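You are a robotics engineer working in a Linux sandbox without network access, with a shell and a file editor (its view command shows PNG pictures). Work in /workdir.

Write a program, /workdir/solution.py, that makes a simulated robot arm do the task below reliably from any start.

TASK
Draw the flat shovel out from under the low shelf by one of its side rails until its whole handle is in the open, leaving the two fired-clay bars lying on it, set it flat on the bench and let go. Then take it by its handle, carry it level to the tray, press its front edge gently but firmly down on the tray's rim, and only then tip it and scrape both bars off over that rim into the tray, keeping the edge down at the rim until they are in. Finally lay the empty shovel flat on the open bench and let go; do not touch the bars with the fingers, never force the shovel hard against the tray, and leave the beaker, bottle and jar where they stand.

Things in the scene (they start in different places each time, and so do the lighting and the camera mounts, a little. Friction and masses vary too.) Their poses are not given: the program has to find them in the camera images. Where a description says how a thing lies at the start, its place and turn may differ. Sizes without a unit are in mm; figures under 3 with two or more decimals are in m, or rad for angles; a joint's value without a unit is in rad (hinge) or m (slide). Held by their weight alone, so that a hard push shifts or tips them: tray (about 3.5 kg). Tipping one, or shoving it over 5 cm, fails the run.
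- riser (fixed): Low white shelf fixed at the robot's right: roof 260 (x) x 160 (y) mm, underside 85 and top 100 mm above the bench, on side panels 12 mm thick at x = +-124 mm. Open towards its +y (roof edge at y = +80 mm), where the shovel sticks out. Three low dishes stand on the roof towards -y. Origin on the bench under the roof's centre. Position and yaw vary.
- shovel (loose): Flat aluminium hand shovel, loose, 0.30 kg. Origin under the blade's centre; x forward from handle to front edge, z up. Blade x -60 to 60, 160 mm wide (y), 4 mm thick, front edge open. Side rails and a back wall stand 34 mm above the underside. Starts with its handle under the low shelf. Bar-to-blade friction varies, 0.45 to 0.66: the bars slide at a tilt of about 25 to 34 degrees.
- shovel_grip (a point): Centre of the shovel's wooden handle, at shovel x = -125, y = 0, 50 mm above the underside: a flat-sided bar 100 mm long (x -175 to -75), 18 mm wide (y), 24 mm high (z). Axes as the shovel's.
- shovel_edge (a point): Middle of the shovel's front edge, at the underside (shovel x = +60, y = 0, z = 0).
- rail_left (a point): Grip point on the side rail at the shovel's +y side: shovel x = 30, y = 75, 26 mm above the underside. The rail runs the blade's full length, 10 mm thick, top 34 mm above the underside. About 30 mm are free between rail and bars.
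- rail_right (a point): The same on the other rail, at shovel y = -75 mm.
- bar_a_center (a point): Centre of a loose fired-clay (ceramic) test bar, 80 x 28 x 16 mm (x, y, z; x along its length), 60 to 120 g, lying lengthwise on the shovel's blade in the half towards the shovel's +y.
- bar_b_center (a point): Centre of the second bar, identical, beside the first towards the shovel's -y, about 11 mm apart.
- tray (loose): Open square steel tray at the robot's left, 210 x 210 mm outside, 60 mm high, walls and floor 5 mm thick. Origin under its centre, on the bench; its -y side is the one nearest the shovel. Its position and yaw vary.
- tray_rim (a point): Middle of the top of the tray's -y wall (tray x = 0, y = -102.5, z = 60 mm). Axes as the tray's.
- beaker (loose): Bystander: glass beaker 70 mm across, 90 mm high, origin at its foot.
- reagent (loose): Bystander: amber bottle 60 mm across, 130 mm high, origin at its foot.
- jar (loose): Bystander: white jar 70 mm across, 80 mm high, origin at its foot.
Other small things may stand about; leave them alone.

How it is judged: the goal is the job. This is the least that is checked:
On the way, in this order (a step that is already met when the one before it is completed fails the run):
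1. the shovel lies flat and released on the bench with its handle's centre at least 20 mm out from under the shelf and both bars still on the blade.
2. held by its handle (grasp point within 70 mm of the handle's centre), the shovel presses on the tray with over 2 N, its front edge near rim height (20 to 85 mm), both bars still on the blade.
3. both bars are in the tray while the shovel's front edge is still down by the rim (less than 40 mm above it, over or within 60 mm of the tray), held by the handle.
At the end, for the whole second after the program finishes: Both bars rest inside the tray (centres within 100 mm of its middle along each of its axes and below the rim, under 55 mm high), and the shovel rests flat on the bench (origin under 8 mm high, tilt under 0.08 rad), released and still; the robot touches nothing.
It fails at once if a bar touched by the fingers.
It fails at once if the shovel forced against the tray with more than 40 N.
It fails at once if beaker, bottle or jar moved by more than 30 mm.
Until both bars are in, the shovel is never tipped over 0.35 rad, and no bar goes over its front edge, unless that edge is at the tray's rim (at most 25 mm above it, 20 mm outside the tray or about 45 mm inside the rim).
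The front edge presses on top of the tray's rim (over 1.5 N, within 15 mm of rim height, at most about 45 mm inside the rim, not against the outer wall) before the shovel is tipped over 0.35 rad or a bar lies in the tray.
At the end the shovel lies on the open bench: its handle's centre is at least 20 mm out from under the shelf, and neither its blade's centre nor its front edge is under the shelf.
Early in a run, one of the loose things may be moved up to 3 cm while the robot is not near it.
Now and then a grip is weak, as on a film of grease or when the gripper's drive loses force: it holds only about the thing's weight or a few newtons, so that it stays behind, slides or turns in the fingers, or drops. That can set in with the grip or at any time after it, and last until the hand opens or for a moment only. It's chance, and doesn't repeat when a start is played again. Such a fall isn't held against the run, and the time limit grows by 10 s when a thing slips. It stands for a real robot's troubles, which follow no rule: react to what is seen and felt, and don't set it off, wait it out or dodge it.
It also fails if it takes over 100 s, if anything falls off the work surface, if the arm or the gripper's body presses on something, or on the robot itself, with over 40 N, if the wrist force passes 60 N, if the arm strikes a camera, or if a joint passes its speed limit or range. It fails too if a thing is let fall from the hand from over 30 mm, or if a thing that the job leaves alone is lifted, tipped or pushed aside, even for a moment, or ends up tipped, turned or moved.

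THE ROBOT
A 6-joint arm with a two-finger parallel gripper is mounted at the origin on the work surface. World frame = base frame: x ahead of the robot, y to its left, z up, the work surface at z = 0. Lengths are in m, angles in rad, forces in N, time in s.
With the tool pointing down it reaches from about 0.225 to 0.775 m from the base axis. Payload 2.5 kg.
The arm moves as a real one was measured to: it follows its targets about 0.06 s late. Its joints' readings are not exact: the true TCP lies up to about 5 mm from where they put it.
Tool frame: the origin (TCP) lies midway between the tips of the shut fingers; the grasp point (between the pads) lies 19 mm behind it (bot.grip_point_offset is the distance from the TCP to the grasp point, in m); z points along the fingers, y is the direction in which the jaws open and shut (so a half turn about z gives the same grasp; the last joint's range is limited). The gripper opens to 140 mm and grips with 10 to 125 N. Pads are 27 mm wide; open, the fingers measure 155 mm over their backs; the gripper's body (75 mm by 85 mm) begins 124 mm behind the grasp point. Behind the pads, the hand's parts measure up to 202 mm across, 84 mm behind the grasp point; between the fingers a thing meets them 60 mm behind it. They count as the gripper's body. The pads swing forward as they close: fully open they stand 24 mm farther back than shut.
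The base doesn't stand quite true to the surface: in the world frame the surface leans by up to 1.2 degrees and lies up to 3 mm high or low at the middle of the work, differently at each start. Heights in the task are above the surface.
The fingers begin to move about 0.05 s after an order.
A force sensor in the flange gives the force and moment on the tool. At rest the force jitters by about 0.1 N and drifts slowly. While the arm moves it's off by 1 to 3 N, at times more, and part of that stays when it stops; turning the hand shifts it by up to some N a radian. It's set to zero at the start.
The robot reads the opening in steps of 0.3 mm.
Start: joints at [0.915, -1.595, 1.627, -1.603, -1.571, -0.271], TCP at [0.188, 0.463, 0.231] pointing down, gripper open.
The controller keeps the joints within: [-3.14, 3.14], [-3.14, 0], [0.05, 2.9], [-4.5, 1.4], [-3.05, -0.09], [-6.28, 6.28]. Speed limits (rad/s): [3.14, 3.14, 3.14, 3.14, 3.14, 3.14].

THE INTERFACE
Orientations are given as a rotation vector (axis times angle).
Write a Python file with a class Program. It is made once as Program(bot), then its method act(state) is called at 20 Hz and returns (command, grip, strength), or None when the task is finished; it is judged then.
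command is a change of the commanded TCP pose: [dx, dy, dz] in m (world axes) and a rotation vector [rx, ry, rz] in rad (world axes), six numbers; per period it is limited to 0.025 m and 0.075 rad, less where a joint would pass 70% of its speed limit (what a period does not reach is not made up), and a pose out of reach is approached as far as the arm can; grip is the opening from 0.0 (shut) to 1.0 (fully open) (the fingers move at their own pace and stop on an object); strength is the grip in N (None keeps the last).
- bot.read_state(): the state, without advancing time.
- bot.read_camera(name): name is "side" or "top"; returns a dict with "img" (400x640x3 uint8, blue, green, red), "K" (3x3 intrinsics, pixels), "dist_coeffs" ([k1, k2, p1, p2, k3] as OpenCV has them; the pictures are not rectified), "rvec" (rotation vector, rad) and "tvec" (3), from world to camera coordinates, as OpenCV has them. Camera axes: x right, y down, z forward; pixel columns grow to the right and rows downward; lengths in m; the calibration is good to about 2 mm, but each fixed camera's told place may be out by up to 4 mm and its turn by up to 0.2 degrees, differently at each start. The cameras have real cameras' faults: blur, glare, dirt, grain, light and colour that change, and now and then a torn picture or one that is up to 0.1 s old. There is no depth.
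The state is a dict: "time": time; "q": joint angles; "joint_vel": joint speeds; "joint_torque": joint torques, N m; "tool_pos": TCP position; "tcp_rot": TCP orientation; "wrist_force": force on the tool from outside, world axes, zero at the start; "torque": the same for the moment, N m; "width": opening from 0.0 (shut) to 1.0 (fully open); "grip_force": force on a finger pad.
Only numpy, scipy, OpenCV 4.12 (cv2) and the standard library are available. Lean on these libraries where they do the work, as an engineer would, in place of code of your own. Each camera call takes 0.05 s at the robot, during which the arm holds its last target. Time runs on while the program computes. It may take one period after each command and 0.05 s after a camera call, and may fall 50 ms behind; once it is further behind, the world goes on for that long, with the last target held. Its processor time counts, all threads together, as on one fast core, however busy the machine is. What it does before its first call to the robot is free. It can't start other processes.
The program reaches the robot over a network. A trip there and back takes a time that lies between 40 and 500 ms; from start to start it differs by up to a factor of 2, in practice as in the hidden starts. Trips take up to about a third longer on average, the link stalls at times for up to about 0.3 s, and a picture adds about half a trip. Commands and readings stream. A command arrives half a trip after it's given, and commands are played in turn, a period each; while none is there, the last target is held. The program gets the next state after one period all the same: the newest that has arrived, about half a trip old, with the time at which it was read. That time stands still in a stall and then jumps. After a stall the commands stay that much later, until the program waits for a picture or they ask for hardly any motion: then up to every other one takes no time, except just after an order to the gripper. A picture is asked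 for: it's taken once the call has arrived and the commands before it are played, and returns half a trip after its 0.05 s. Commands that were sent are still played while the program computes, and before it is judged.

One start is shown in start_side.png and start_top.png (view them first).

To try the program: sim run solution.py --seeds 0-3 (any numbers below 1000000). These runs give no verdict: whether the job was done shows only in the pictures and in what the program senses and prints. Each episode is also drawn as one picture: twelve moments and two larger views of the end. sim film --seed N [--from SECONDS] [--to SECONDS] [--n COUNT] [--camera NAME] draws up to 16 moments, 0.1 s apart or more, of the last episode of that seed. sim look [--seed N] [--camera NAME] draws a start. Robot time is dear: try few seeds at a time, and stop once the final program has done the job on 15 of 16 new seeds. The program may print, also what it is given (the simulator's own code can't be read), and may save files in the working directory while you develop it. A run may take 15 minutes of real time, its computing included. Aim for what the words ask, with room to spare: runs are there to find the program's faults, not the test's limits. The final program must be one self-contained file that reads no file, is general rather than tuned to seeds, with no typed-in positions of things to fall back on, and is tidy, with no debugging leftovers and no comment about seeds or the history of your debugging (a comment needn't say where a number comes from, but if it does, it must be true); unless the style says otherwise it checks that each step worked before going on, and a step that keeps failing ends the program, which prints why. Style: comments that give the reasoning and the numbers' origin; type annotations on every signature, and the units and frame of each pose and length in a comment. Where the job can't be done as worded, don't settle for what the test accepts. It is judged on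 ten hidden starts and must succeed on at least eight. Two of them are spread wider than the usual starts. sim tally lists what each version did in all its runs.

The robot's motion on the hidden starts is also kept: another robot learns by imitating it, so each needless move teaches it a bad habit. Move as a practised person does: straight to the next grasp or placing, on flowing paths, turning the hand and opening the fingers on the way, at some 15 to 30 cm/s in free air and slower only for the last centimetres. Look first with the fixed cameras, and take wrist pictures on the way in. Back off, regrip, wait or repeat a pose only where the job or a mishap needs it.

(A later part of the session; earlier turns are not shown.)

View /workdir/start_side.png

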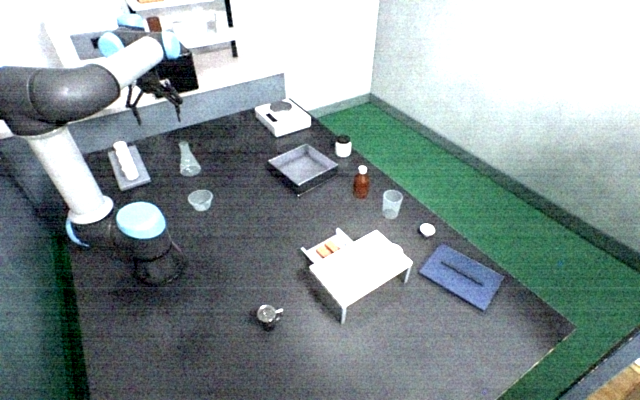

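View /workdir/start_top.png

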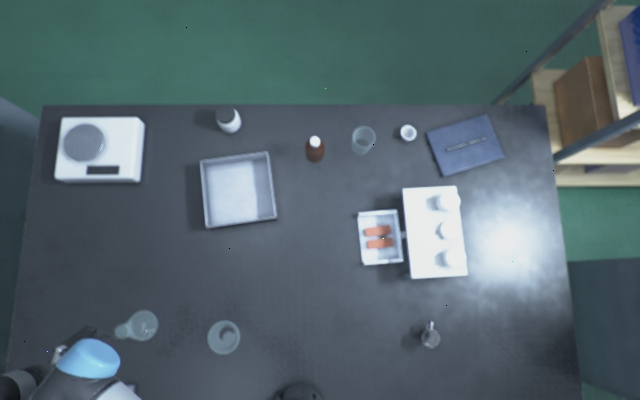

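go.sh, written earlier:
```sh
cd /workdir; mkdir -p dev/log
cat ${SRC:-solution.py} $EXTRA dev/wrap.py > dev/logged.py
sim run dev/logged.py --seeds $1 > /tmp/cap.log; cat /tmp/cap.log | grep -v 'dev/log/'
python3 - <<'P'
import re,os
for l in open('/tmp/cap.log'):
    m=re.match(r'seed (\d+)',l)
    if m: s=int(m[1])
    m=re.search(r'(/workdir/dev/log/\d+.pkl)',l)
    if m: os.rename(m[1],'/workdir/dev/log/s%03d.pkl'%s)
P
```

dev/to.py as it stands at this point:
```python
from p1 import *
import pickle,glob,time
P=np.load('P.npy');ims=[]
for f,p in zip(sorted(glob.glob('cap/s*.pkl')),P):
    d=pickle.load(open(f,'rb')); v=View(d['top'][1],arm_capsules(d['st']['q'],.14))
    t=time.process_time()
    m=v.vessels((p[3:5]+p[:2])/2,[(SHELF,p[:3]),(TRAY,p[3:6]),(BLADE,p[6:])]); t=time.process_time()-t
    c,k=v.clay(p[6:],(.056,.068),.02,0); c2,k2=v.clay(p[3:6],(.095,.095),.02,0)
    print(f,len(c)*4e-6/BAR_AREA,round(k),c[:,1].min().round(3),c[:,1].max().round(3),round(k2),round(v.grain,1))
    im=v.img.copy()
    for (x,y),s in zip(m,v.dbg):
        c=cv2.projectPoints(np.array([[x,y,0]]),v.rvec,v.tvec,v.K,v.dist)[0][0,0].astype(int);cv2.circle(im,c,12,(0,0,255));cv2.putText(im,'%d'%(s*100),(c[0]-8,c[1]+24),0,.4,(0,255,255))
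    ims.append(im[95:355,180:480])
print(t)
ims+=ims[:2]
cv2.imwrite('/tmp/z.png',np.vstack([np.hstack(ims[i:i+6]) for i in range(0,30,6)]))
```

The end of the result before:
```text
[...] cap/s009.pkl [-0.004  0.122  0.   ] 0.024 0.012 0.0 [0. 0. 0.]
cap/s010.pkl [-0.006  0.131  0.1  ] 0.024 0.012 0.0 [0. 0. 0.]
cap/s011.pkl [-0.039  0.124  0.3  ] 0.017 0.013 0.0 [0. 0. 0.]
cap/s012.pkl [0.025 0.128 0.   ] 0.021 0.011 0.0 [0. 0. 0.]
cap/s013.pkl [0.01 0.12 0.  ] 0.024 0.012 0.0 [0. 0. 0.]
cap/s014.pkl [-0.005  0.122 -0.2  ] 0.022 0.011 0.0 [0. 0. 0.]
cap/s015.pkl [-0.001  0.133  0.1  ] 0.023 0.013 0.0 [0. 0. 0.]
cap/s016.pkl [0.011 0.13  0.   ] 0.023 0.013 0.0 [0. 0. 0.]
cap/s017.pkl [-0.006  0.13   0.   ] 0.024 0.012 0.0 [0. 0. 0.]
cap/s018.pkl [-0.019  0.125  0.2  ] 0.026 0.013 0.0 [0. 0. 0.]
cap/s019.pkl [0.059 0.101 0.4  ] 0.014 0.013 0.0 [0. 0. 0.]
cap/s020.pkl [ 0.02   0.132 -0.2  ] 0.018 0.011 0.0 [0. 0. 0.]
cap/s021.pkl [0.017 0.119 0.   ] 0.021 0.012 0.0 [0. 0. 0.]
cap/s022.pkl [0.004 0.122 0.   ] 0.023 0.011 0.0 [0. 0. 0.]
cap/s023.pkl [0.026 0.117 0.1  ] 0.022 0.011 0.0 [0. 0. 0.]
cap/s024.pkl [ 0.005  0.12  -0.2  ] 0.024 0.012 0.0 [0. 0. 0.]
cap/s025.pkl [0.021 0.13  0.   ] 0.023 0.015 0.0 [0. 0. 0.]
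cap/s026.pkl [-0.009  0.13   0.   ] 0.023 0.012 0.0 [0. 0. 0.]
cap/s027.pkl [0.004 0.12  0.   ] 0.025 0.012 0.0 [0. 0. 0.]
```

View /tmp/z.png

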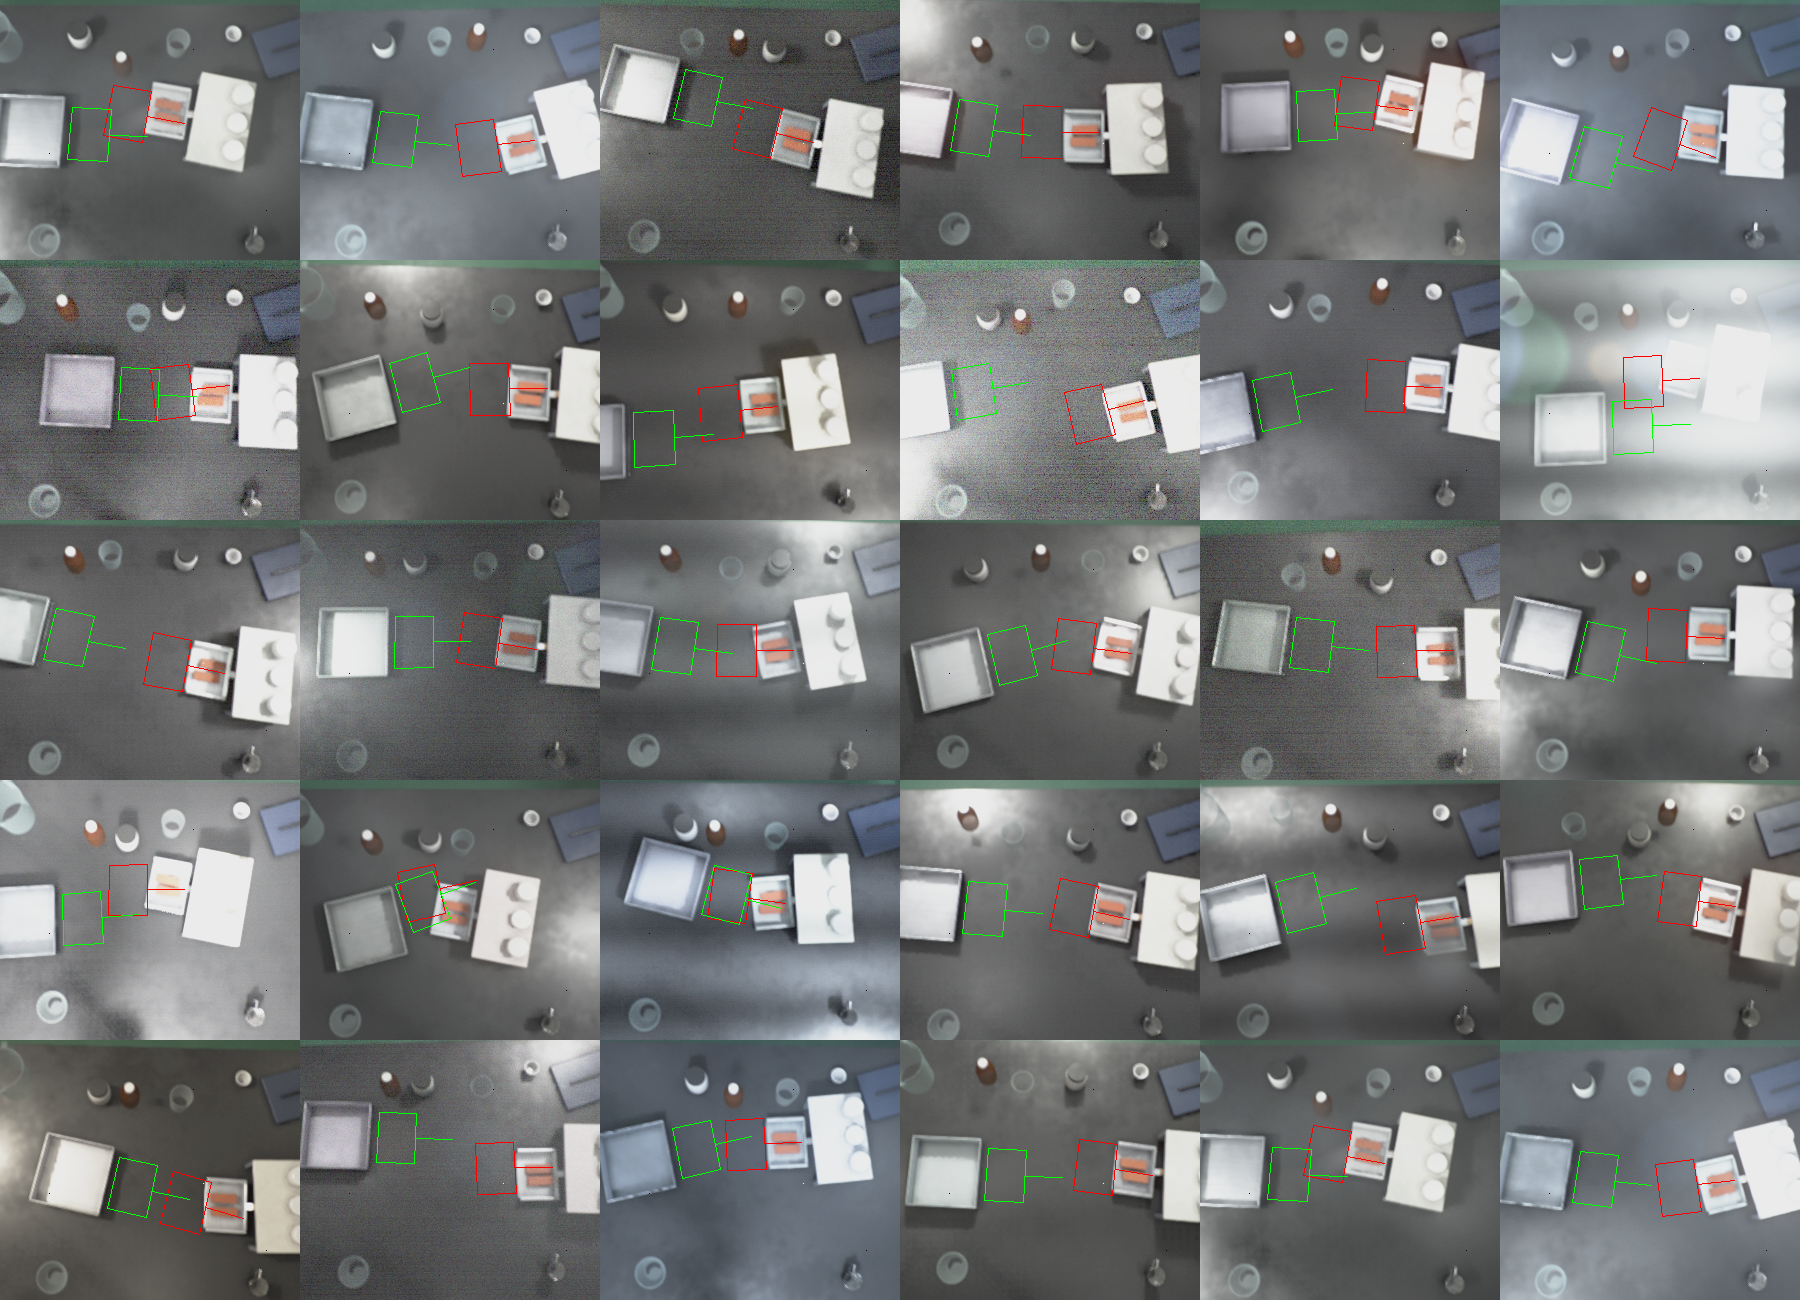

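```bash
cd /workdir; time SRC=dev/draft.py bash dev/go.sh 0-1; ls pics; python3 -c "import matplotlib; print('mpl')"
```

```text
seed 0: ran (23.76 s, 0.11 s of it while the program computed)
  peaks (forces smoothed over 0.04 s; joint_speed as a share of its limit): {'wrist_N': 26.88, 'joint_speed': 0.28}
  printed:
    Scene(shelf=array([ 0.54903099, -0.29428358, -0.2126057 ]), tray=array([ 0.53023749,  0.27632839, -0.0506682 ]), shovel=array([ 0.5913083 , -0.14693069,  1.38613321]), vessels=array([[ 0.81263424, -0.34497759],
           [ 0.79863424, -0.17697759],
           [ 0.75313424, -0.00197759],
           [ 0.83013424,  0.12752241],
           [ 0.21763424,  0.20802241]]))
    [ 0.59147278 -0.14699999  1.38549173] [ 0.53018792  0.27631823 -0.05084363]
    rest [ 0.58409588 -0.02352699  1.38549173]
    touch False 0.020021943573667714 0.021863871825418935
    low [ 0.58771119 -0.02684835  1.39188491]
    [ 0.5877621  -0.02600348  1.37546479] [ 0.53301758  0.25907095 -0.05051284]
    touch False 0.09695095785440609 0.09886025575411161
    rim z 0.06766025575411162
    touch False 0.036810264635124317 0.039354027437600414
seed 1: ran (27.65 s, 0.1 s of it while the program computed)
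  peaks (forces smoothed over 0.04 s; joint_speed as a share of its limit): {'wrist_N': 42.43, 'joint_speed': 0.46}
  printed:
    Scene(shelf=array([ 0.52023165, -0.4337088 ,  0.23257303]), tray=array([ 0.5323535 ,  0.2742652 , -0.14457688]), shovel=array([ 0.48165416, -0.29386166,  1.78106651]), vessels=array([[ 0.19729258, -0.3772218 ],
           [ 0.82379258, -0.3457218 ],
           [ 0.83079258, -0.1707218 ],
           [ 0.80629258, -0.0482218 ],
           [ 0.80629258,  0.1302782 ],
           [ 0.21129258,  0.2107782 ]]))
    [ 0.48209078 -0.29372109  1.78027438] [ 0.55498768  0.2643328  -0.14346151]
    rest [ 0.47462015 -0.16240396  1.68027438]
    touch False 0.013777429467084627 0.015915543979829798
    low [ 0.47647324 -0.16342436  1.67896727]
    [ 0.4762468  -0.16355541  1.67737575] [ 0.55494593  0.2643306  -0.1434593 ]
    touch False 0.08685517241379308 0.08991168532311763
    rim z 0.05871168532311763
    touch False 0.027860785886126737 0.03130808324590152
seed 0 drawn, picture: /workdir/pics/film_30_0.png
seed 1 drawn, picture: /workdir/pics/film_30_1.png
2 run
film_30_0.png
film_30_1.png
look_1.png
look_2.png

real	1m3.279s
user	0m0.091s
sys	0m0.039s
Traceback (most recent call last):
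  File "<string>", line 1, in <module>
    import matplotlib; print('mpl')
    ^^^^^^^^^^^^^^^^^
ModuleNotFoundError: No module named 'matplotlib'
```

View /workdir/pics/film_30_0.png

```bash
cd /workdir/dev; cat > pl.py <<'E'
import pickle,sys,numpy as np,cv2
from scipy.spatial.transform import Rotation as R
def load(s): return pickle.load(open('/workdir/dev/log/s%03d.pkl'%s,'rb'))
def table(s,t0=0,t1=999,ev=1):
    L,_=load(s)
    for i,(st,tg,op,tag) in enumerate(L):
        if not t0<=st['time']<=t1 or i%ev: continue
        r=R.from_rotvec(st['tcp_rot'])*R.from_euler('X',np.pi); y,p,_=r.as_euler('ZYX'); Z=R.from_euler('Z',y).inv()
        f=Z.apply(st['wrist_force']);m=Z.apply(st['torque'])
        print('%5.2f %-8s cz%6.1f z%6.1f p%5.2f w%5.1f/%3.0f g%4.0f F %5.1f %5.1f %5.1f M %5.2f %5.2f %5.2f'%(st['time'],tag[-22:],tg[2]*1e3,st['tool_pos'][2]*1e3,p,st['width']*140,op*1e3,st['grip_force'],*f,*m))
def shots(s,out='/tmp/z.png'):
    _,S=load(s); ims=[]
    for n,r,st in S:
        im=cv2.resize(r['img'][110:350,150:500],None,fx=1.4,fy=1.4);cv2.putText(im,'%.1f'%st['time'],(3,20),0,.7,(0,255,255),2);ims.append(im)
    while len(ims)%3: ims.append(ims[0]*0)
    cv2.imwrite(out,np.vstack([np.hstack(ims[i:i+3]) for i in range(0,len(ims),3)]))
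def plot(seeds,out='/tmp/p.png'):
    ims=[]
    for s in seeds:
        L,_=load(s); W=1700; T=L[-1][0]['time']; im=np.full((480,W,3),255,np.uint8)
        t=np.array([l[0]['time'] for l in L]); X=t/T*(W-1)
        rows=[]
        for st,tg,op,tag in L:
            r=R.from_rotvec(st['tcp_rot'])*R.from_euler('X',np.pi); y,p,_=r.as_euler('ZYX'); Z=R.from_euler('Z',y).inv()
            rows.append([*Z.apply(st['wrist_force']),*Z.apply(st['torque']),st['tool_pos'][2],st['width'],st['grip_force']])
        A=np.array(rows); C=[(0,0,255),(0,160,0),(255,0,0)]
        for y0,sc,cols,g in((110,7,(0,1,2),5),(290,70,(3,4,5),.5)):
            for k in (-2,-1,0,1,2): cv2.line(im,(0,int(y0-k*g*sc)),(W,int(y0-k*g*sc)),(150,)*3 if k==0 else (220,)*3)
            for c,col in zip(cols,C): cv2.polylines(im,[np.c_[X,y0-sc*A[:,c]].astype(np.int32)],False,col,1,cv2.LINE_AA)
        for c,sc,col in zip((6,7,8),(450,200,.6),C): cv2.polylines(im,[np.c_[X,478-sc*A[:,c]].astype(np.int32)],False,col,1,cv2.LINE_AA)
        last=None;k=0
        for x,l in zip(X,L):
            if l[3]!=last: last=l[3];k+=1;cv2.line(im,(int(x),0),(int(x),480),(200,200,200));cv2.putText(im,last[-14:],(int(x),12+12*(k%3)),0,.4,(0,0,0))
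        for k in range(0,int(T),2): cv2.putText(im,str(k),(int(k/T*W),385),0,.4,(0,0,0))
        cv2.putText(im,'seed %d'%s,(5,60),0,.6,(0,0,0)); ims.append(im)
    cv2.imwrite(out,np.vstack(ims))
E
python3 -c "
from pl import *
plot([0,1]);shots(0)"
```

View /tmp/p.png

View /tmp/z.png

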